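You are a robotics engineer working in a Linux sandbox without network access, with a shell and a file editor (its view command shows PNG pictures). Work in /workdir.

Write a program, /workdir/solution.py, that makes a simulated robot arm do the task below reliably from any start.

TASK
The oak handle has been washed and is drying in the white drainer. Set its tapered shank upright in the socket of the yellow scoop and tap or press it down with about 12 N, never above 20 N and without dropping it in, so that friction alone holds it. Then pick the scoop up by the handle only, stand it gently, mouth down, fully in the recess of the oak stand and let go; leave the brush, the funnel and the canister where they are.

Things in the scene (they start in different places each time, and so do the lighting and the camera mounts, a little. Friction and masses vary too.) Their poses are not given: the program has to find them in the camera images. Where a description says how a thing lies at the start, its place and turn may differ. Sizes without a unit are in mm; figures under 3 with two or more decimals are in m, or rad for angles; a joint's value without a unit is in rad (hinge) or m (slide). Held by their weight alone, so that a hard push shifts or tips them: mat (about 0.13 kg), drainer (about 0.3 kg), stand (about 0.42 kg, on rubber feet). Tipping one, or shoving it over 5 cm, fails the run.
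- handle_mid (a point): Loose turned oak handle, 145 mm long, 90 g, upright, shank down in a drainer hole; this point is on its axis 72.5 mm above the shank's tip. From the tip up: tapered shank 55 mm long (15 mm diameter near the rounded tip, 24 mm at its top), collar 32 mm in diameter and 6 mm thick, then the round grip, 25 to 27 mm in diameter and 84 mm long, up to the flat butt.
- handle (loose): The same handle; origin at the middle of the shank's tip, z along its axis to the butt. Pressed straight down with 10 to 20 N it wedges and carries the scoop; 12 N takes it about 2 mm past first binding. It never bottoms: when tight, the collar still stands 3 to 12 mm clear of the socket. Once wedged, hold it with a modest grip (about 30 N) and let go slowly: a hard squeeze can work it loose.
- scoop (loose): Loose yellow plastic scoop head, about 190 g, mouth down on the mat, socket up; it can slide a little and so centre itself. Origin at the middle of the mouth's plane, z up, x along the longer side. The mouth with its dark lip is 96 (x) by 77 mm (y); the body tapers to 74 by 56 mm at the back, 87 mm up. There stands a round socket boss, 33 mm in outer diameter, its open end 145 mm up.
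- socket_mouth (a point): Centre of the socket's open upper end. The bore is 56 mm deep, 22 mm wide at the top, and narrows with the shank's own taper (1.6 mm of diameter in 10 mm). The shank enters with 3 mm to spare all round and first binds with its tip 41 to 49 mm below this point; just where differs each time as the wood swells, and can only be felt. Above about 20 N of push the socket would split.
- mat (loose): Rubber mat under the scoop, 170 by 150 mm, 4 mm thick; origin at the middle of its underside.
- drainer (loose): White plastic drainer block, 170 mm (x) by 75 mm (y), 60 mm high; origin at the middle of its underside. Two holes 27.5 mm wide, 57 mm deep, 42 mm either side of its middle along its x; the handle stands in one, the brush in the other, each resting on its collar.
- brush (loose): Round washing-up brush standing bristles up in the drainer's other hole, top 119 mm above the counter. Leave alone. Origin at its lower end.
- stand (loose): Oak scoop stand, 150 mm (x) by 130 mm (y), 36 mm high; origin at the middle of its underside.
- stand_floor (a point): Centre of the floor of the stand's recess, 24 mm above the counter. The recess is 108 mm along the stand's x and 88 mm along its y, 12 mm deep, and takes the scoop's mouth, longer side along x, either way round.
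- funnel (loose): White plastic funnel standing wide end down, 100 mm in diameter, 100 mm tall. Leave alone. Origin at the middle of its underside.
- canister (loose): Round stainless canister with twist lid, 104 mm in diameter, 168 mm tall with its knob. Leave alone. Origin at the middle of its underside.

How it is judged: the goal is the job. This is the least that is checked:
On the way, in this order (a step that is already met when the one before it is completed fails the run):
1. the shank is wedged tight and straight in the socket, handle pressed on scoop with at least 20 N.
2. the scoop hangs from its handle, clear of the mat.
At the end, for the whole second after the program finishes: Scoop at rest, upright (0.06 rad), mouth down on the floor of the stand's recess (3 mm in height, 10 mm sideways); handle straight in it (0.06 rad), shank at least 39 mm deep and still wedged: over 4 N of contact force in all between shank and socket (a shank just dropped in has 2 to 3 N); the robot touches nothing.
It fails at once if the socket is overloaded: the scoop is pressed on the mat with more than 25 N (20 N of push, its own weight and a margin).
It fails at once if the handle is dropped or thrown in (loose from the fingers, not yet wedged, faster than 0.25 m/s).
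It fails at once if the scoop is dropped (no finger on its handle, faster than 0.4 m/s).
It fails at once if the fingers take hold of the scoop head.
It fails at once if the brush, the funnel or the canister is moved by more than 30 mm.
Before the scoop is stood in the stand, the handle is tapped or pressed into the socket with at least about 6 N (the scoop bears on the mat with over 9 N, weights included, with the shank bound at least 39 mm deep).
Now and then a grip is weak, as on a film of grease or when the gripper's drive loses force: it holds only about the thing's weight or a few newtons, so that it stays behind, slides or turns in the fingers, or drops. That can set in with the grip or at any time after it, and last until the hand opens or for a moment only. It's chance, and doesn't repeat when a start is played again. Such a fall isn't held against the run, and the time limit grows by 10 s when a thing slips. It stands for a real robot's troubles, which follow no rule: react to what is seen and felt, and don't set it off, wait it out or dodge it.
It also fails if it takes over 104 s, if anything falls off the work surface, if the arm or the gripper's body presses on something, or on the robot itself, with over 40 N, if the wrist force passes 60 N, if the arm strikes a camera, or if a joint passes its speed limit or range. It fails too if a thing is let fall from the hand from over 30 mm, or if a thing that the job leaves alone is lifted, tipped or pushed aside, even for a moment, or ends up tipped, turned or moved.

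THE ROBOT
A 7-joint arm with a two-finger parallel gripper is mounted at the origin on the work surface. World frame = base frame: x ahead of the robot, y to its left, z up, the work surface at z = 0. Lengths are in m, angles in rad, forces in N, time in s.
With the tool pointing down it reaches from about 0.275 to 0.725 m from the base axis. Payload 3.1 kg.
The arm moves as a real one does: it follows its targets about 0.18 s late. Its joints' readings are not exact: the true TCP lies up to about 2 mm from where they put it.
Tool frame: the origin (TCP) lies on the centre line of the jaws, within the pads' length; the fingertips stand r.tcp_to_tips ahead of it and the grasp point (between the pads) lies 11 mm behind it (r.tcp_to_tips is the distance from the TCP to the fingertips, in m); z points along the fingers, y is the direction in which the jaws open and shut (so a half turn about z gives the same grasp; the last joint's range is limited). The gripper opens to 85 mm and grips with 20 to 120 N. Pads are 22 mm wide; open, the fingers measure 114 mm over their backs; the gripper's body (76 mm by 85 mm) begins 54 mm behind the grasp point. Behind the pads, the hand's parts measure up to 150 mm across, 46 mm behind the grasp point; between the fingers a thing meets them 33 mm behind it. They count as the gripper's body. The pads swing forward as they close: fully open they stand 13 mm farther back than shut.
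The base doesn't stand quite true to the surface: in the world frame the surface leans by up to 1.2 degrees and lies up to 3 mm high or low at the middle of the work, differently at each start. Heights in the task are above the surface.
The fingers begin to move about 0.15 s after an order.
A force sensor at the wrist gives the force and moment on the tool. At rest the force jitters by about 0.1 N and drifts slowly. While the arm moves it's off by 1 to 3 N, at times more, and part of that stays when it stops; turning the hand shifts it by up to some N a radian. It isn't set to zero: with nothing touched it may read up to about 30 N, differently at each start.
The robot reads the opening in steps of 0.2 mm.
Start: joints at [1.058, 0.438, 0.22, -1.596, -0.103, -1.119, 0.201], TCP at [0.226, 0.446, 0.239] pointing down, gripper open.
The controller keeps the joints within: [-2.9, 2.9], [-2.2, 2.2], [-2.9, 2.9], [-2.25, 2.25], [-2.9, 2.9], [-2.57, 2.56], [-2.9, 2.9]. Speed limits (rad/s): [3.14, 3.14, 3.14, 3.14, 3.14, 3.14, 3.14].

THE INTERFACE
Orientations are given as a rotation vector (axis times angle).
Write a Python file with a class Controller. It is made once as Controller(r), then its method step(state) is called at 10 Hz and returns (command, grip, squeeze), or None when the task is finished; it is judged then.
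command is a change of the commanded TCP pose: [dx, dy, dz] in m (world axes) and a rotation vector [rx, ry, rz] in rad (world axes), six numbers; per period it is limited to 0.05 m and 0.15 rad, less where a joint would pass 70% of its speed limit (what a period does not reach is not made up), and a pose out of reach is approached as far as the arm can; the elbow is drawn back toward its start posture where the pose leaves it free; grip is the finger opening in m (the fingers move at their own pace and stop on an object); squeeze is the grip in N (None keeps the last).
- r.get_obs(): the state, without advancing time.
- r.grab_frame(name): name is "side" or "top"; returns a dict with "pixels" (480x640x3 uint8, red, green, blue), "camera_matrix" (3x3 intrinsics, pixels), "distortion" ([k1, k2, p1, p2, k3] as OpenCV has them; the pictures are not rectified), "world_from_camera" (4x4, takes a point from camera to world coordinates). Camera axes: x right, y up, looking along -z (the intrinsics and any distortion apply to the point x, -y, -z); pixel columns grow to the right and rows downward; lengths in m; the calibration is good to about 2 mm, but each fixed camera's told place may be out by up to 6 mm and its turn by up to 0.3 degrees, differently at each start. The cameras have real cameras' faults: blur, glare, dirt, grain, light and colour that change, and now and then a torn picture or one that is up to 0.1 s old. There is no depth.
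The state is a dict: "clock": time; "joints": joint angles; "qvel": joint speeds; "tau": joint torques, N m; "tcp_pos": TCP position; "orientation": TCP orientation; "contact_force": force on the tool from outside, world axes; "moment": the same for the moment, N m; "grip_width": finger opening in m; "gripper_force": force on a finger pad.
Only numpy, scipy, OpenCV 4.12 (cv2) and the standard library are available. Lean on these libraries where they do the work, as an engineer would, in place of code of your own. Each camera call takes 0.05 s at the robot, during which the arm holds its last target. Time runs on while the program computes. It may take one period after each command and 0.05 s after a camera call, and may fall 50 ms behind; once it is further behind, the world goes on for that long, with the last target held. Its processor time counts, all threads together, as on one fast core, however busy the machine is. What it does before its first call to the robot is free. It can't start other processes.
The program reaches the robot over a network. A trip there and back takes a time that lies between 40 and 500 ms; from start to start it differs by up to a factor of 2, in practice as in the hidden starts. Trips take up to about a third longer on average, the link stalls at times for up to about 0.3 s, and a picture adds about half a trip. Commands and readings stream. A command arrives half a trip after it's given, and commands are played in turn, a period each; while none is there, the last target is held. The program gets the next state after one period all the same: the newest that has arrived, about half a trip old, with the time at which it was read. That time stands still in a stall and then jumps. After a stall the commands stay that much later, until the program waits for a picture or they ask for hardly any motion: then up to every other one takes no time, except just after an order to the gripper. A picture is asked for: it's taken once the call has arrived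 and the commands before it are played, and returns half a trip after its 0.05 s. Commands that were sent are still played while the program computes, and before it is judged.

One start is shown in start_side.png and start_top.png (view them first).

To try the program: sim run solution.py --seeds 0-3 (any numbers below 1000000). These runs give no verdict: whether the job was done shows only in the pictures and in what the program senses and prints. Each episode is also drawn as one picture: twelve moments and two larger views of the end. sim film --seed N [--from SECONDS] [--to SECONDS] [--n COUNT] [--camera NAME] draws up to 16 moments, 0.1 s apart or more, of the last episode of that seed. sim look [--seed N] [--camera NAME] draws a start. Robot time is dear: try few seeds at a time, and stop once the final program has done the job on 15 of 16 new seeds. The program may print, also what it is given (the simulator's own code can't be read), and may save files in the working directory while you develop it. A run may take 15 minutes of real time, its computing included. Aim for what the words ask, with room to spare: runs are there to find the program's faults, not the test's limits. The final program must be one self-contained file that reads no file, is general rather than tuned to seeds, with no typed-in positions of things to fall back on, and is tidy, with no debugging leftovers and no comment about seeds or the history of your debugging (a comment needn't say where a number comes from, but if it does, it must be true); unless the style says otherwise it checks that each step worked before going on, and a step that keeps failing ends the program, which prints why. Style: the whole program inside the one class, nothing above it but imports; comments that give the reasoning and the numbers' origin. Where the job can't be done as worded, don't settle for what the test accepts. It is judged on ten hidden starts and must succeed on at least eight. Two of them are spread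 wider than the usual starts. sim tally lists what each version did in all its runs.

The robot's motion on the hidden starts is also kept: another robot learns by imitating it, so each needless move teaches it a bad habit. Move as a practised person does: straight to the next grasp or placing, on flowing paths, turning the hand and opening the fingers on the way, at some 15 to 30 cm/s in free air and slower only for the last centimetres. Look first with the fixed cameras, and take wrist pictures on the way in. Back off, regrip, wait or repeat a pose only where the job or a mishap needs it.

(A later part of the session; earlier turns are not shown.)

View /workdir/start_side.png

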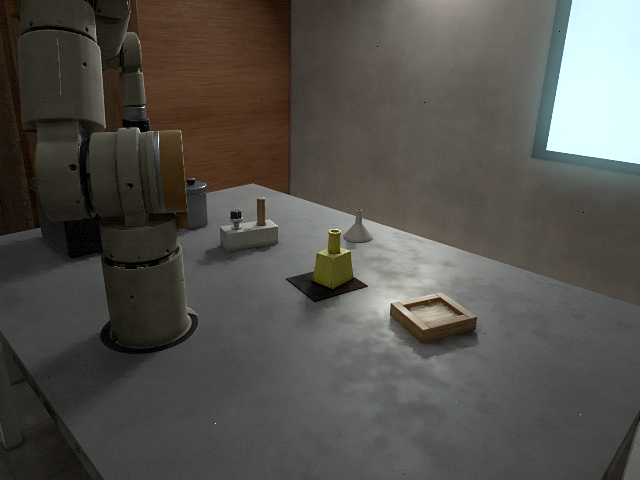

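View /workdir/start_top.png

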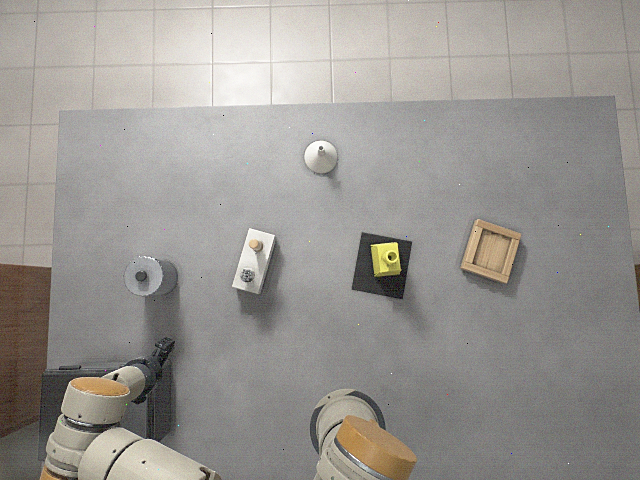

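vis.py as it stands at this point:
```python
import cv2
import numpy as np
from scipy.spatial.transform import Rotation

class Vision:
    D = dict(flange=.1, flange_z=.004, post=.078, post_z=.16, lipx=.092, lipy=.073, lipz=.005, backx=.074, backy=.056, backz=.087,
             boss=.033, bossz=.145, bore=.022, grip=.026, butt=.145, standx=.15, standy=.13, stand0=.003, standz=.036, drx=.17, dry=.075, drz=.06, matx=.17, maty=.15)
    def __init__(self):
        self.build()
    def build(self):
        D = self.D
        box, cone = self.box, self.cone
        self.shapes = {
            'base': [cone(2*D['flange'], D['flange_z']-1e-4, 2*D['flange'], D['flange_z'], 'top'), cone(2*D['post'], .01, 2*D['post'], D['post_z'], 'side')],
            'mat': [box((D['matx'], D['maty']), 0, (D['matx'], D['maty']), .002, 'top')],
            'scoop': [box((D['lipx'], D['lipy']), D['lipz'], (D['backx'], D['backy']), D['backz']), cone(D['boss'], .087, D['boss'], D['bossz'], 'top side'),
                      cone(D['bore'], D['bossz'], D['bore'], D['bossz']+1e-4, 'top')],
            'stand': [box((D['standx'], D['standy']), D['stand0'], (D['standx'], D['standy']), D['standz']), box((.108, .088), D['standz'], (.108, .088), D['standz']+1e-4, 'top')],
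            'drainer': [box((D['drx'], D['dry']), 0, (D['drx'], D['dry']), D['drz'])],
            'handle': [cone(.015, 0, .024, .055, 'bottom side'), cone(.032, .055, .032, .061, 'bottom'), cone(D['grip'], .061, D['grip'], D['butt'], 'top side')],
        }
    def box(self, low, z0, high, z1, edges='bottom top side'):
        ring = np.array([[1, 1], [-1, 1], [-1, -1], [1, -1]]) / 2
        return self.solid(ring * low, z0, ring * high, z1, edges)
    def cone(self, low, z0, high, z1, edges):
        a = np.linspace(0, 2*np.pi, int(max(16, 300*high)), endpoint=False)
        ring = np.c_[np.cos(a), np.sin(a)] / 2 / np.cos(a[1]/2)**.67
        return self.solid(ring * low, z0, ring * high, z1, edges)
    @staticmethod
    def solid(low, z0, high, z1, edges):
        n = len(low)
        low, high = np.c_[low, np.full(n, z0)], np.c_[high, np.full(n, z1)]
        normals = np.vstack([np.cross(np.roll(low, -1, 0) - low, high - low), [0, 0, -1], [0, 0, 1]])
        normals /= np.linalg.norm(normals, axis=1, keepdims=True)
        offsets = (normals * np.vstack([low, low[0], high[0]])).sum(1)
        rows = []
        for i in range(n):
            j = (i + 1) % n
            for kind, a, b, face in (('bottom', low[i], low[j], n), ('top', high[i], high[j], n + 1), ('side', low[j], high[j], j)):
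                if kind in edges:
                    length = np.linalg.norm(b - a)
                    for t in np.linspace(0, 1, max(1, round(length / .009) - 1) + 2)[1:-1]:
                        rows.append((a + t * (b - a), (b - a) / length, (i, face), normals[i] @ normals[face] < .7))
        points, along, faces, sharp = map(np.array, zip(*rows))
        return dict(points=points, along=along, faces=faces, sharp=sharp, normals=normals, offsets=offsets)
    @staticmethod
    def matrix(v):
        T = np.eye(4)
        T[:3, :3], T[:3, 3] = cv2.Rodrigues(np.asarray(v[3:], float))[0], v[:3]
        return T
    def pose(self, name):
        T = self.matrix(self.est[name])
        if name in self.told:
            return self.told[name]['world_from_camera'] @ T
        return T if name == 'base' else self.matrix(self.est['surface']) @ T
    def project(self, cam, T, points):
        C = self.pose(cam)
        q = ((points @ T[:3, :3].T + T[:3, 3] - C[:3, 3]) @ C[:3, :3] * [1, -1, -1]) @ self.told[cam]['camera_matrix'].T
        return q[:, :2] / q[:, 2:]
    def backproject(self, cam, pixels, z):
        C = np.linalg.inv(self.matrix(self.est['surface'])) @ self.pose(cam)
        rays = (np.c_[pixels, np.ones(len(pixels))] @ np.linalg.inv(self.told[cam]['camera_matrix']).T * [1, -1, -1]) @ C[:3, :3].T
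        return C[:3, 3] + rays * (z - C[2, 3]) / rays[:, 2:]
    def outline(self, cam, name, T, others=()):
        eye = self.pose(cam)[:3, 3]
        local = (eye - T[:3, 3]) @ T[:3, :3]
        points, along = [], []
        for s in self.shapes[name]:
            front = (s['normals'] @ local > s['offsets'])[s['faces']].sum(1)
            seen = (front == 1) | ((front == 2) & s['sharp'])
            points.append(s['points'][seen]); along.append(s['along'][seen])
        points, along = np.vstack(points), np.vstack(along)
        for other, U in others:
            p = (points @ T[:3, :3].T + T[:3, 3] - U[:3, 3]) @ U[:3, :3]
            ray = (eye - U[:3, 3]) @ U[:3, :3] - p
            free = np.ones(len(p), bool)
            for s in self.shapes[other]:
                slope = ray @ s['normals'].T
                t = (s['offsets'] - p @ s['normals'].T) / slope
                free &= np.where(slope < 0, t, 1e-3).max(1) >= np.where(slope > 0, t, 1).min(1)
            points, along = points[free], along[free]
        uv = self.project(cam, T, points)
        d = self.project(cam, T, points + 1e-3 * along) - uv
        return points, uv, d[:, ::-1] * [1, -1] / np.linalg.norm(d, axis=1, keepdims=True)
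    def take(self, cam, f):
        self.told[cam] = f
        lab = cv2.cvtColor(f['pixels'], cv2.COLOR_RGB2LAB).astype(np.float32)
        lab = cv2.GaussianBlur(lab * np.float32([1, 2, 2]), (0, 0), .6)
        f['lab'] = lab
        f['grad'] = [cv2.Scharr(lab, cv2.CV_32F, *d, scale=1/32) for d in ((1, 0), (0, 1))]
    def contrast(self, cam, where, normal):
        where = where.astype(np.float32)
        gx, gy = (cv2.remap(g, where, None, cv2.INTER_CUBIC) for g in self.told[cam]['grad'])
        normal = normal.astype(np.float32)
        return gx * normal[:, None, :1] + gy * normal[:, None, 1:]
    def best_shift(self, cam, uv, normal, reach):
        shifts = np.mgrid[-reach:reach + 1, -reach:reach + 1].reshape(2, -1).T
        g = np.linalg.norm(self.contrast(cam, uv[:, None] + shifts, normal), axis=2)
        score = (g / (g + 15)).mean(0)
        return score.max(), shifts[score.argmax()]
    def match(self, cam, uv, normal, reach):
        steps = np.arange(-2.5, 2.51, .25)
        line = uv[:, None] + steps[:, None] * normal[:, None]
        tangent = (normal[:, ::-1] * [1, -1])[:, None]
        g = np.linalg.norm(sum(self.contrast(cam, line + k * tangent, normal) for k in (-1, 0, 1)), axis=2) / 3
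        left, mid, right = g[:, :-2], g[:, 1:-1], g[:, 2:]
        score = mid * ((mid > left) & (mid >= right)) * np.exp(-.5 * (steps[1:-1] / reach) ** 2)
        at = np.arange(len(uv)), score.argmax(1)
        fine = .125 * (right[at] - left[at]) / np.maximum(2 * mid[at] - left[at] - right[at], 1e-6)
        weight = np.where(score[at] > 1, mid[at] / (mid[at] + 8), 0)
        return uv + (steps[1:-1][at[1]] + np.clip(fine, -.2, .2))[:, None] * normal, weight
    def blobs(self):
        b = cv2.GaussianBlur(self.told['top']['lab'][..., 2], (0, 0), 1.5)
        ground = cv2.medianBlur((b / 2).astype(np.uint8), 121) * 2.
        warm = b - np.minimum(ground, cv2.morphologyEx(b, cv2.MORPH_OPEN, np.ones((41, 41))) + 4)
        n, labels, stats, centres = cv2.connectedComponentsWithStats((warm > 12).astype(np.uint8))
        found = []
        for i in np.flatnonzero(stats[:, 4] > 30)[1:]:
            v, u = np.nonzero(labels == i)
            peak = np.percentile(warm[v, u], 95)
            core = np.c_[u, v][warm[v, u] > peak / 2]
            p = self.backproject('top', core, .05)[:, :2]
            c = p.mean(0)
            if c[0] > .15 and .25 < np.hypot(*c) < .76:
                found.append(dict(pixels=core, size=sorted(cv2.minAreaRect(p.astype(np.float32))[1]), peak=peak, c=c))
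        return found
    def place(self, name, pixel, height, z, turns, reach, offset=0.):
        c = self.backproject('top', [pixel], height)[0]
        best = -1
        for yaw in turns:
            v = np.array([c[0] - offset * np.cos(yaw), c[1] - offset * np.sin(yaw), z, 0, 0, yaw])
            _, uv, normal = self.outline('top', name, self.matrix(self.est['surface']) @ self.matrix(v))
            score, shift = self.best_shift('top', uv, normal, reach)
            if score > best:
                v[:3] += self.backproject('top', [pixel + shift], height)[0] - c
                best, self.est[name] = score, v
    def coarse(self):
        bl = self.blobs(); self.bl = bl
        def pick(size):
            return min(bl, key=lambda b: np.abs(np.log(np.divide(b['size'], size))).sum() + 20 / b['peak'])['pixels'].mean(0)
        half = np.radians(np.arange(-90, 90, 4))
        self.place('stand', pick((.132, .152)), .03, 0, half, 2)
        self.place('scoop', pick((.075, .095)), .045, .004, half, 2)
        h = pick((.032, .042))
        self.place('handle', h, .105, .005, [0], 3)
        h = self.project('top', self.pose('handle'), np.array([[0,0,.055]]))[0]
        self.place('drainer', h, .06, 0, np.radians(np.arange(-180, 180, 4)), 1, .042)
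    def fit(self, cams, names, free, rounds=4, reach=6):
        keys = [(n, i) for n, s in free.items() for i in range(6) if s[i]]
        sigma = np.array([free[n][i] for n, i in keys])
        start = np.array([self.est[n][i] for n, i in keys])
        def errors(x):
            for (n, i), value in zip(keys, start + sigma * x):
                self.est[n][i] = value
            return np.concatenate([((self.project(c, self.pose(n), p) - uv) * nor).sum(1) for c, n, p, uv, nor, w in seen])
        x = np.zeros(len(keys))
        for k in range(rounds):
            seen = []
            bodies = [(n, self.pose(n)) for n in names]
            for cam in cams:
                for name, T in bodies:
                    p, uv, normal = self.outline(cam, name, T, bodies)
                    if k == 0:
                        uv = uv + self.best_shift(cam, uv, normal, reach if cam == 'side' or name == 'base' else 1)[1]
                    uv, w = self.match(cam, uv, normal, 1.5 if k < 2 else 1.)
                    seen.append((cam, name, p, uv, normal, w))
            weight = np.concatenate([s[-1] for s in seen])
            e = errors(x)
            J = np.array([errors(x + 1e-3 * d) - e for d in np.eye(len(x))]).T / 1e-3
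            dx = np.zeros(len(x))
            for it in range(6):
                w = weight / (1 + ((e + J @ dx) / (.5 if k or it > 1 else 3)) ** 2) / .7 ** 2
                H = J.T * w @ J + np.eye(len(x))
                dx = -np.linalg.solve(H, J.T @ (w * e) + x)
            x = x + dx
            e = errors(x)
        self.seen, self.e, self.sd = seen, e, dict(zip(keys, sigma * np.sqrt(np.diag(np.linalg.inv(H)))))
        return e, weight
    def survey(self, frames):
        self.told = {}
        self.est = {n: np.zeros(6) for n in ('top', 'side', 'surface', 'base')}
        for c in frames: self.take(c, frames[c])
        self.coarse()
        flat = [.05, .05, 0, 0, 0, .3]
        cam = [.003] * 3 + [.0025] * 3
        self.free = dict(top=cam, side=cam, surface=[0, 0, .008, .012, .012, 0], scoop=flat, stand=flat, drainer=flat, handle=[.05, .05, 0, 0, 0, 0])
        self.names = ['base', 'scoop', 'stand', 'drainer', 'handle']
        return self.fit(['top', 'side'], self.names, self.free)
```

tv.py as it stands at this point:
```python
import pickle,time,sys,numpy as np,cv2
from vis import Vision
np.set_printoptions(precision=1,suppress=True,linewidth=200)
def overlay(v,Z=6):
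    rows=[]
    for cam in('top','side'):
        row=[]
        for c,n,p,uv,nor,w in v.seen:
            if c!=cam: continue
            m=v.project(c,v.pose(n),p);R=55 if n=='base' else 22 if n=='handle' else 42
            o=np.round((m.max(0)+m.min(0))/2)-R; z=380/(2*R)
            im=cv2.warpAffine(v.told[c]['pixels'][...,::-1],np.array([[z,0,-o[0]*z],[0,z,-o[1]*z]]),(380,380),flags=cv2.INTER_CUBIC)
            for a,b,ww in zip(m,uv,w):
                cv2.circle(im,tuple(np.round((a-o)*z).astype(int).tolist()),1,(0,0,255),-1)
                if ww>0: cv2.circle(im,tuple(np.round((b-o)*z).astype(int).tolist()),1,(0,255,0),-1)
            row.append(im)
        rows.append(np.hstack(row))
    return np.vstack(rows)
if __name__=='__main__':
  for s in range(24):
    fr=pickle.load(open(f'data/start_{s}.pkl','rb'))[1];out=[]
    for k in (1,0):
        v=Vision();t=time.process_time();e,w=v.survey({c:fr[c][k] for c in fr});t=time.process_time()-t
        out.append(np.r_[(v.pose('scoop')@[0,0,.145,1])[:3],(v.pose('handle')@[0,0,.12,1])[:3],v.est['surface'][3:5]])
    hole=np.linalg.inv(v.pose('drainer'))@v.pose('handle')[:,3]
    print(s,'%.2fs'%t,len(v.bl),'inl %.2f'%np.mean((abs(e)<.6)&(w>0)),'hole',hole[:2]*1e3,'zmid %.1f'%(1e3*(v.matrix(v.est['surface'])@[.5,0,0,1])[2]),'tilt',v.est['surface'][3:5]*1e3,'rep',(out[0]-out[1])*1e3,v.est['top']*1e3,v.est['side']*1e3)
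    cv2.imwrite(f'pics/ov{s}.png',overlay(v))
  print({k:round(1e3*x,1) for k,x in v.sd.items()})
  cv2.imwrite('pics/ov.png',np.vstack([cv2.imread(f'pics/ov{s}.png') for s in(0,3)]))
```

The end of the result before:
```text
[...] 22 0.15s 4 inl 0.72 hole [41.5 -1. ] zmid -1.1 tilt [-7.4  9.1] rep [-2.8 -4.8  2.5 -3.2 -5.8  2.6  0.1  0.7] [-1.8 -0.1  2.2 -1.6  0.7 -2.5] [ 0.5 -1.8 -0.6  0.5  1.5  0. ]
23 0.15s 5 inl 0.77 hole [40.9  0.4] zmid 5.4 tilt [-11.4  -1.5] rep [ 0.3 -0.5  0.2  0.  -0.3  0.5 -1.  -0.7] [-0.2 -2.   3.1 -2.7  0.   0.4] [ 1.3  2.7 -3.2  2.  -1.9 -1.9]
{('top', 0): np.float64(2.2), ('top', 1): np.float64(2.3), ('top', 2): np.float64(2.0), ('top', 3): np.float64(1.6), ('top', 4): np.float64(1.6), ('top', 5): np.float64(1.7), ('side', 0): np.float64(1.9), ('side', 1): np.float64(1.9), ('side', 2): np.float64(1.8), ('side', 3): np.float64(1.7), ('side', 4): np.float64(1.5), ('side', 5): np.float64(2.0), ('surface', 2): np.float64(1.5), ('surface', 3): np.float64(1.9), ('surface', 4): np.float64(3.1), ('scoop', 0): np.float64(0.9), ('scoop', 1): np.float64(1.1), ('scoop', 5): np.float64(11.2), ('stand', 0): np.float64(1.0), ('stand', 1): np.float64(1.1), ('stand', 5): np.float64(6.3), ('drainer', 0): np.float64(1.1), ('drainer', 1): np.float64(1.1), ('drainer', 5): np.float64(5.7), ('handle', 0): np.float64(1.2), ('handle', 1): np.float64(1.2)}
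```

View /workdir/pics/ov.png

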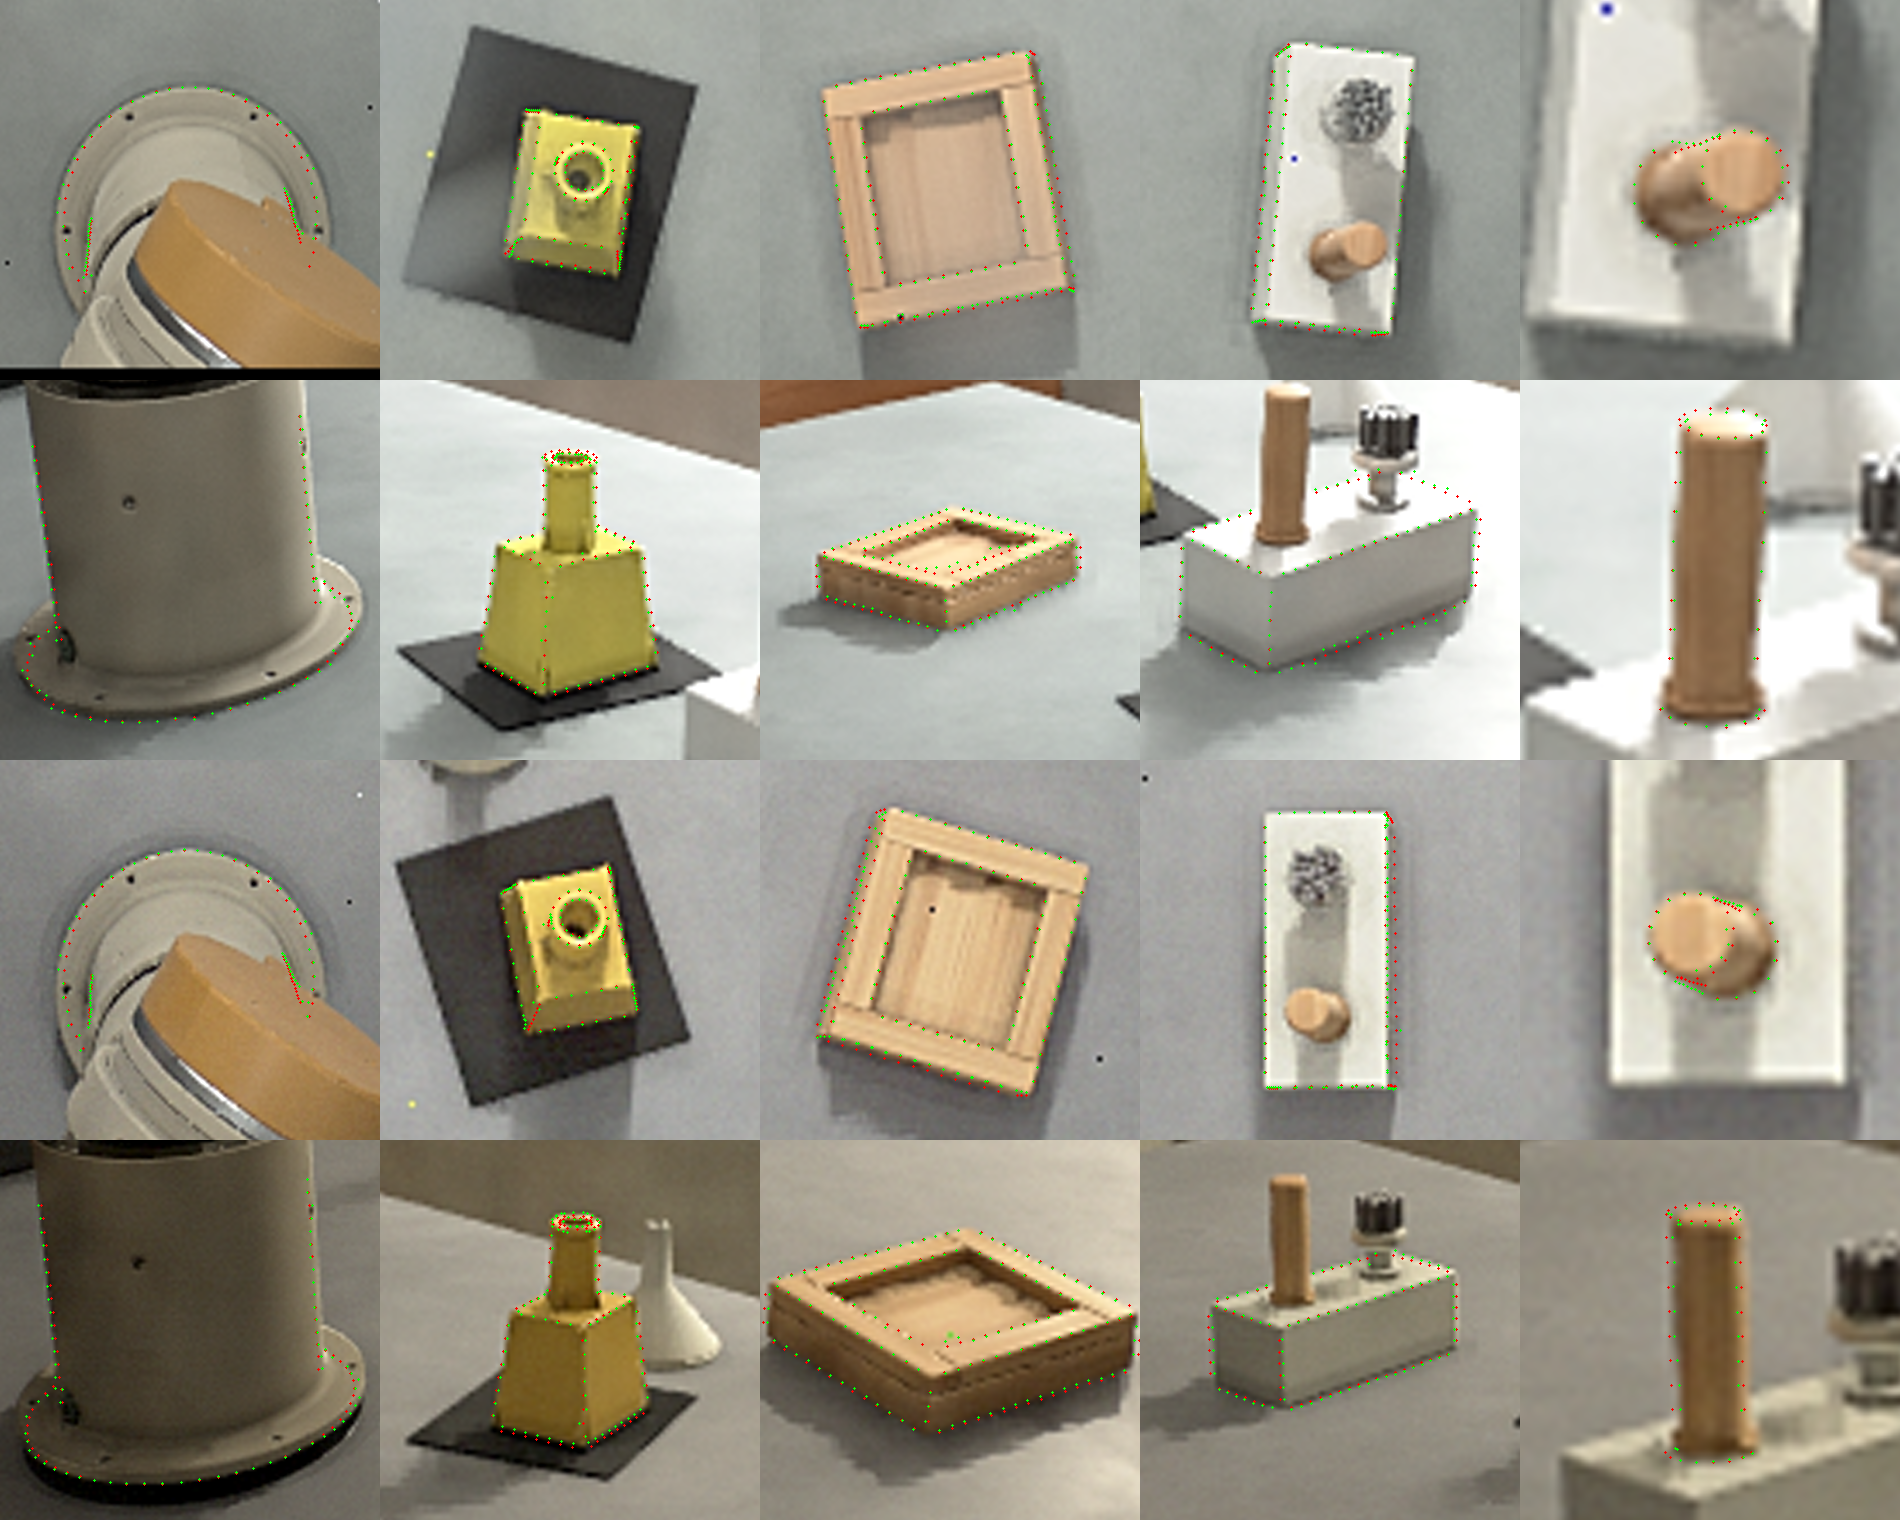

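```bash
cd /workdir; python3 - <<'E'
s=open('vis.py').read()
s=s.replace("""'base': [cone(2*D['flange'], D['flange_z']-1e-4, 2*D['flange'], D['flange_z'], 'top'), cone(2*D['post'], .01, 2*D['post'], D['post_z'], 'side')],""",
"""'flange': [cone(2*D['flange'], D['flange_z']-1e-4, 2*D['flange'], D['flange_z'], 'top')], 'post': [cone(2*D['post0'], .02, 2*D['post'], D['post_z'], 'top side')],""")
s=s.replace("flange=.1,","flange=.108, post0=.078,").replace("T if name == 'base' else","T if name in ('flange','post') else").replace("name == 'base' else 1","name == 'flange' else 1").replace("'surface', 'base')","'surface', 'flange', 'post')")
s=s.replace("['base', 'scoop'","['scoop'").replace("for name, T in bodies:","for name, T in [({'top':'flange','side':'post'}[cam], np.eye(4))] + bodies:")
s=s.replace("        for other, U in others:","""        if name in ('flange', 'post'):
            near = points[:, :2] @ eye[:2] / np.hypot(*eye[:2]) > -.01
            points, along = points[near], along[near]
        for other, U in others:""")
open('vis.py','w').write(s)
E
sed -i "s/n=='base'/n in('flange','post')/" tv.py
cat > cal0.py <<'E'
import pickle,numpy as np
from vis import Vision
vs=[]
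for s in range(24):
    fr=pickle.load(open(f'data/start_{s}.pkl','rb'))[1]
    v=Vision();v.told={};v.est={n:np.zeros(6) for n in('top','side','surface','flange','post')}
    for c in fr:v.take(c,fr[c][0])
    vs.append(v)
def ev(cam,n):
    vs[0].build();o=[]
    for v in vs:
        v.shapes=vs[0].shapes;_,uv,nor=v.outline(cam,n,np.eye(4));sc,sh=v.best_shift(cam,uv,nor,6);o.append([sc,*sh])
    return np.round(np.mean(o,0),3),np.round(np.std(o,0),2)
for r in np.arange(.1,.12,.002): Vision.D['flange']=r;print(r,ev('top','flange'))
for r in np.arange(.075,.083,.001): Vision.D['post']=Vision.D['post0']=r;print(r,ev('side','post'))
Vision.D['post']=Vision.D['post0']=.079
for r in np.arange(.17,.21,.004): Vision.D['post_z']=r;print(r,ev('side','post'))
E
python3 cal0.py
```

```text
0.1 (array([ 0.47 , -0.292, -2.458]), array([0.05, 2.13, 2.8 ]))
0.10200000000000001 (array([ 0.513, -0.375, -2.25 ]), array([0.06, 1.6 , 1.64]))
0.10400000000000001 (array([ 0.562, -0.625, -1.292]), array([0.06, 1.55, 1.62]))
0.10600000000000001 (array([ 0.597, -0.583, -0.375]), array([0.06, 1.55, 1.63]))
0.10800000000000001 (array([ 0.591, -0.292,  0.583]), array([0.06, 1.4 , 1.63]))
0.11000000000000001 (array([ 0.54 , -0.125,  1.5  ]), array([0.06, 1.42, 1.55]))
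0.11200000000000002 (array([0.488, 0.125, 2.167]), array([0.05, 1.59, 1.57]))
0.11400000000000002 (array([0.453, 0.125, 3.042]), array([0.05, 1.86, 1.62]))
0.11600000000000002 (array([0.424, 0.292, 3.75 ]), array([0.05, 1.9 , 1.53]))
0.11800000000000002 (array([0.399, 0.875, 4.208]), array([0.05, 2.26, 1.38]))
0.075 (array([ 0.299, -3.75 , -2.   ]), array([0.06, 2.13, 3.98]))
0.076 (array([ 0.302, -3.25 , -2.958]), array([0.06, 2.26, 3.6 ]))
0.077 (array([ 0.302, -2.75 , -2.375]), array([0.05, 1.96, 2.94]))
0.078 (array([ 0.312, -2.042, -0.583]), array([0.05, 1.74, 4.03]))
0.079 (array([ 0.336, -1.667, -0.125]), array([0.06, 1.55, 3.66]))
0.08 (array([ 0.355, -1.292, -0.208]), array([0.06, 1.34, 3.67]))
0.081 (array([ 0.374, -0.75 , -0.583]), array([0.05, 1.48, 3.12]))
0.082 (array([ 0.386, -1.042, -4.   ]), array([0.05, 1.54, 2.25]))
0.083 (array([ 0.37 , -1.083, -4.542]), array([0.05, 1.5 , 2.33]))
0.17 (array([ 0.356, -2.208, -2.917]), array([0.06, 1.55, 4.23]))
0.17400000000000002 (array([ 0.398, -2.417, -4.458]), array([0.08, 1.5 , 3.04]))
0.17800000000000002 (array([ 0.45 , -2.375, -5.333]), array([0.09, 1.41, 2.01]))
0.18200000000000002 (array([ 0.489, -2.292, -4.75 ]), array([0.08, 1.43, 1.09]))
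0.18600000000000003 (array([ 0.499, -2.083, -3.292]), array([0.08, 1.47, 1.67]))
0.19000000000000003 (array([ 0.501, -1.875, -1.583]), array([0.08, 1.36, 1.47]))
0.19400000000000003 (array([ 0.502, -1.708,  0.042]), array([0.08, 1.4 , 1.84]))
0.19800000000000004 (array([ 0.499, -1.542,  1.667]), array([0.08, 1.47, 2.37]))
0.20200000000000004 (array([ 0.496, -1.375,  3.042]), array([0.08, 1.41, 2.92]))
0.20600000000000004 (array([ 0.486, -1.25 ,  3.583]), array([0.08, 1.36, 1.82]))
```

```bash
cd /workdir; sed -i "s/flange=.108, post0=.078,/flange=.107, post0=.0815,/; s/post=.078, post_z=.16/post=.0815, post_z=.194/" vis.py
sed -i "s/        return e, weight/        self.J, self.w, self.H, self.x = J, w, H, x\n        return e, weight/" vis.py
cat > cal.py <<'E'
import pickle,numpy as np
from multiprocessing import Pool
from vis import Vision
K=[k for k in Vision.D if k not in('flange_z','matx','maty')]
def one(a):
    s,D=a;Vision.D=dict(D)
    fr=pickle.load(open(f'data/start_{s}.pkl','rb'))[1]
    v=Vision();v.survey({c:fr[c][0] for c in fr})
    base={n:np.vstack([p['points'] for p in v.shapes[n]]) for n in v.shapes}
    idx=[np.linalg.norm(p[:,None]-base[n],axis=2).argmin(1) for c,n,p,*_ in v.seen]
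    B=[]
    for k in K:
        v.D=dict(D);v.D[k]+=1e-7;v.build()
        B.append((np.concatenate([((v.project(c,v.pose(n),np.vstack([q['points'] for q in v.shapes[n]])[i])-uv)*nor).sum(1) for i,(c,n,p,uv,nor,w) in zip(idx,v.seen)])-v.e)/1e-7)
    B=np.array(B).T;C=B.T*v.w@v.J
    return B.T*v.w@B-C@np.linalg.solve(v.H,C.T),B.T@(v.w*v.e)
D={k:x+1e-6 for k,x in Vision.D.items()}
with Pool(4) as P:
  for it in range(8):
    r=P.map(one,[(s,D) for s in range(24)])
    d=-np.linalg.solve(sum(x[0] for x in r),sum(x[1] for x in r))
    for k,x in zip(K,d):D[k]+=1.3*x
    print({k:round(float(D[k])*1e3,1) for k in K})
E
OMP_NUM_THREADS=1 python3 cal.py
```

```text
{'flange': 106.7, 'post0': 81.5, 'post': 81.6, 'post_z': 196.4, 'lipx': 92.6, 'lipy': 72.3, 'lipz': 5.6, 'backx': 73.9, 'backy': 56.6, 'backz': 85.6, 'boss': 32.7, 'bossz': 144.1, 'bore': 21.6, 'grip': 25.5, 'butt': 144.0, 'standx': 149.1, 'standy': 129.1, 'stand0': 2.7, 'standz': 34.7, 'drx': 169.7, 'dry': 75.1, 'drz': 59.5}
{'flange': 106.7, 'post0': 81.6, 'post': 81.6, 'post_z': 195.9, 'lipx': 92.9, 'lipy': 72.2, 'lipz': 5.3, 'backx': 73.9, 'backy': 56.8, 'backz': 85.3, 'boss': 32.5, 'bossz': 143.9, 'bore': 21.5, 'grip': 25.4, 'butt': 143.8, 'standx': 149.2, 'standy': 129.0, 'stand0': 2.5, 'standz': 34.3, 'drx': 169.7, 'dry': 75.2, 'drz': 59.3}
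{'flange': 106.7, 'post0': 81.6, 'post': 81.6, 'post_z': 195.9, 'lipx': 93.0, 'lipy': 72.2, 'lipz': 5.2, 'backx': 73.9, 'backy': 56.8, 'backz': 85.2, 'boss': 32.3, 'bossz': 143.8, 'bore': 21.5, 'grip': 25.3, 'butt': 143.6, 'standx': 149.1, 'standy': 129.0, 'stand0': 2.3, 'standz': 34.2, 'drx': 169.7, 'dry': 75.2, 'drz': 59.2}
{'flange': 106.7, 'post0': 81.6, 'post': 81.6, 'post_z': 195.9, 'lipx': 93.0, 'lipy': 72.2, 'lipz': 5.1, 'backx': 73.9, 'backy': 56.8, 'backz': 85.1, 'boss': 32.3, 'bossz': 143.7, 'bore': 21.5, 'grip': 25.3, 'butt': 143.6, 'standx': 149.1, 'standy': 129.0, 'stand0': 2.3, 'standz': 34.1, 'drx': 169.8, 'dry': 75.2, 'drz': 59.1}
{'flange': 106.7, 'post0': 81.6, 'post': 81.6, 'post_z': 195.9, 'lipx': 93.0, 'lipy': 72.2, 'lipz': 5.0, 'backx': 73.9, 'backy': 56.8, 'backz': 85.0, 'boss': 32.2, 'bossz': 143.7, 'bore': 21.5, 'grip': 25.3, 'butt': 143.5, 'standx': 149.1, 'standy': 129.0, 'stand0': 2.2, 'standz': 34.0, 'drx': 169.8, 'dry': 75.2, 'drz': 59.0}
{'flange': 106.7, 'post0': 81.6, 'post': 81.6, 'post_z': 195.9, 'lipx': 93.0, 'lipy': 72.2, 'lipz': 5.0, 'backx': 73.9, 'backy': 56.9, 'backz': 85.0, 'boss': 32.2, 'bossz': 143.6, 'bore': 21.5, 'grip': 25.3, 'butt': 143.4, 'standx': 149.1, 'standy': 129.0, 'stand0': 2.1, 'standz': 33.9, 'drx': 169.8, 'dry': 75.2, 'drz': 59.0}
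{'flange': 106.7, 'post0': 81.6, 'post': 81.6, 'post_z': 195.9, 'lipx': 93.0, 'lipy': 72.2, 'lipz': 4.9, 'backx': 73.9, 'backy': 56.9, 'backz': 84.9, 'boss': 32.2, 'bossz': 143.6, 'bore': 21.5, 'grip': 25.3, 'butt': 143.4, 'standx': 149.1, 'standy': 129.0, 'stand0': 2.1, 'standz': 33.9, 'drx': 169.8, 'dry': 75.2, 'drz': 58.9}
{'flange': 106.7, 'post0': 81.6, 'post': 81.6, 'post_z': 195.9, 'lipx': 93.0, 'lipy': 72.2, 'lipz': 4.9, 'backx': 73.9, 'backy': 56.9, 'backz': 84.9, 'boss': 32.2, 'bossz': 143.6, 'bore': 21.5, 'grip': 25.3, 'butt': 143.3, 'standx': 149.1, 'standy': 129.0, 'stand0': 2.0, 'standz': 33.8, 'drx': 169.8, 'dry': 75.2, 'drz': 58.9}
```

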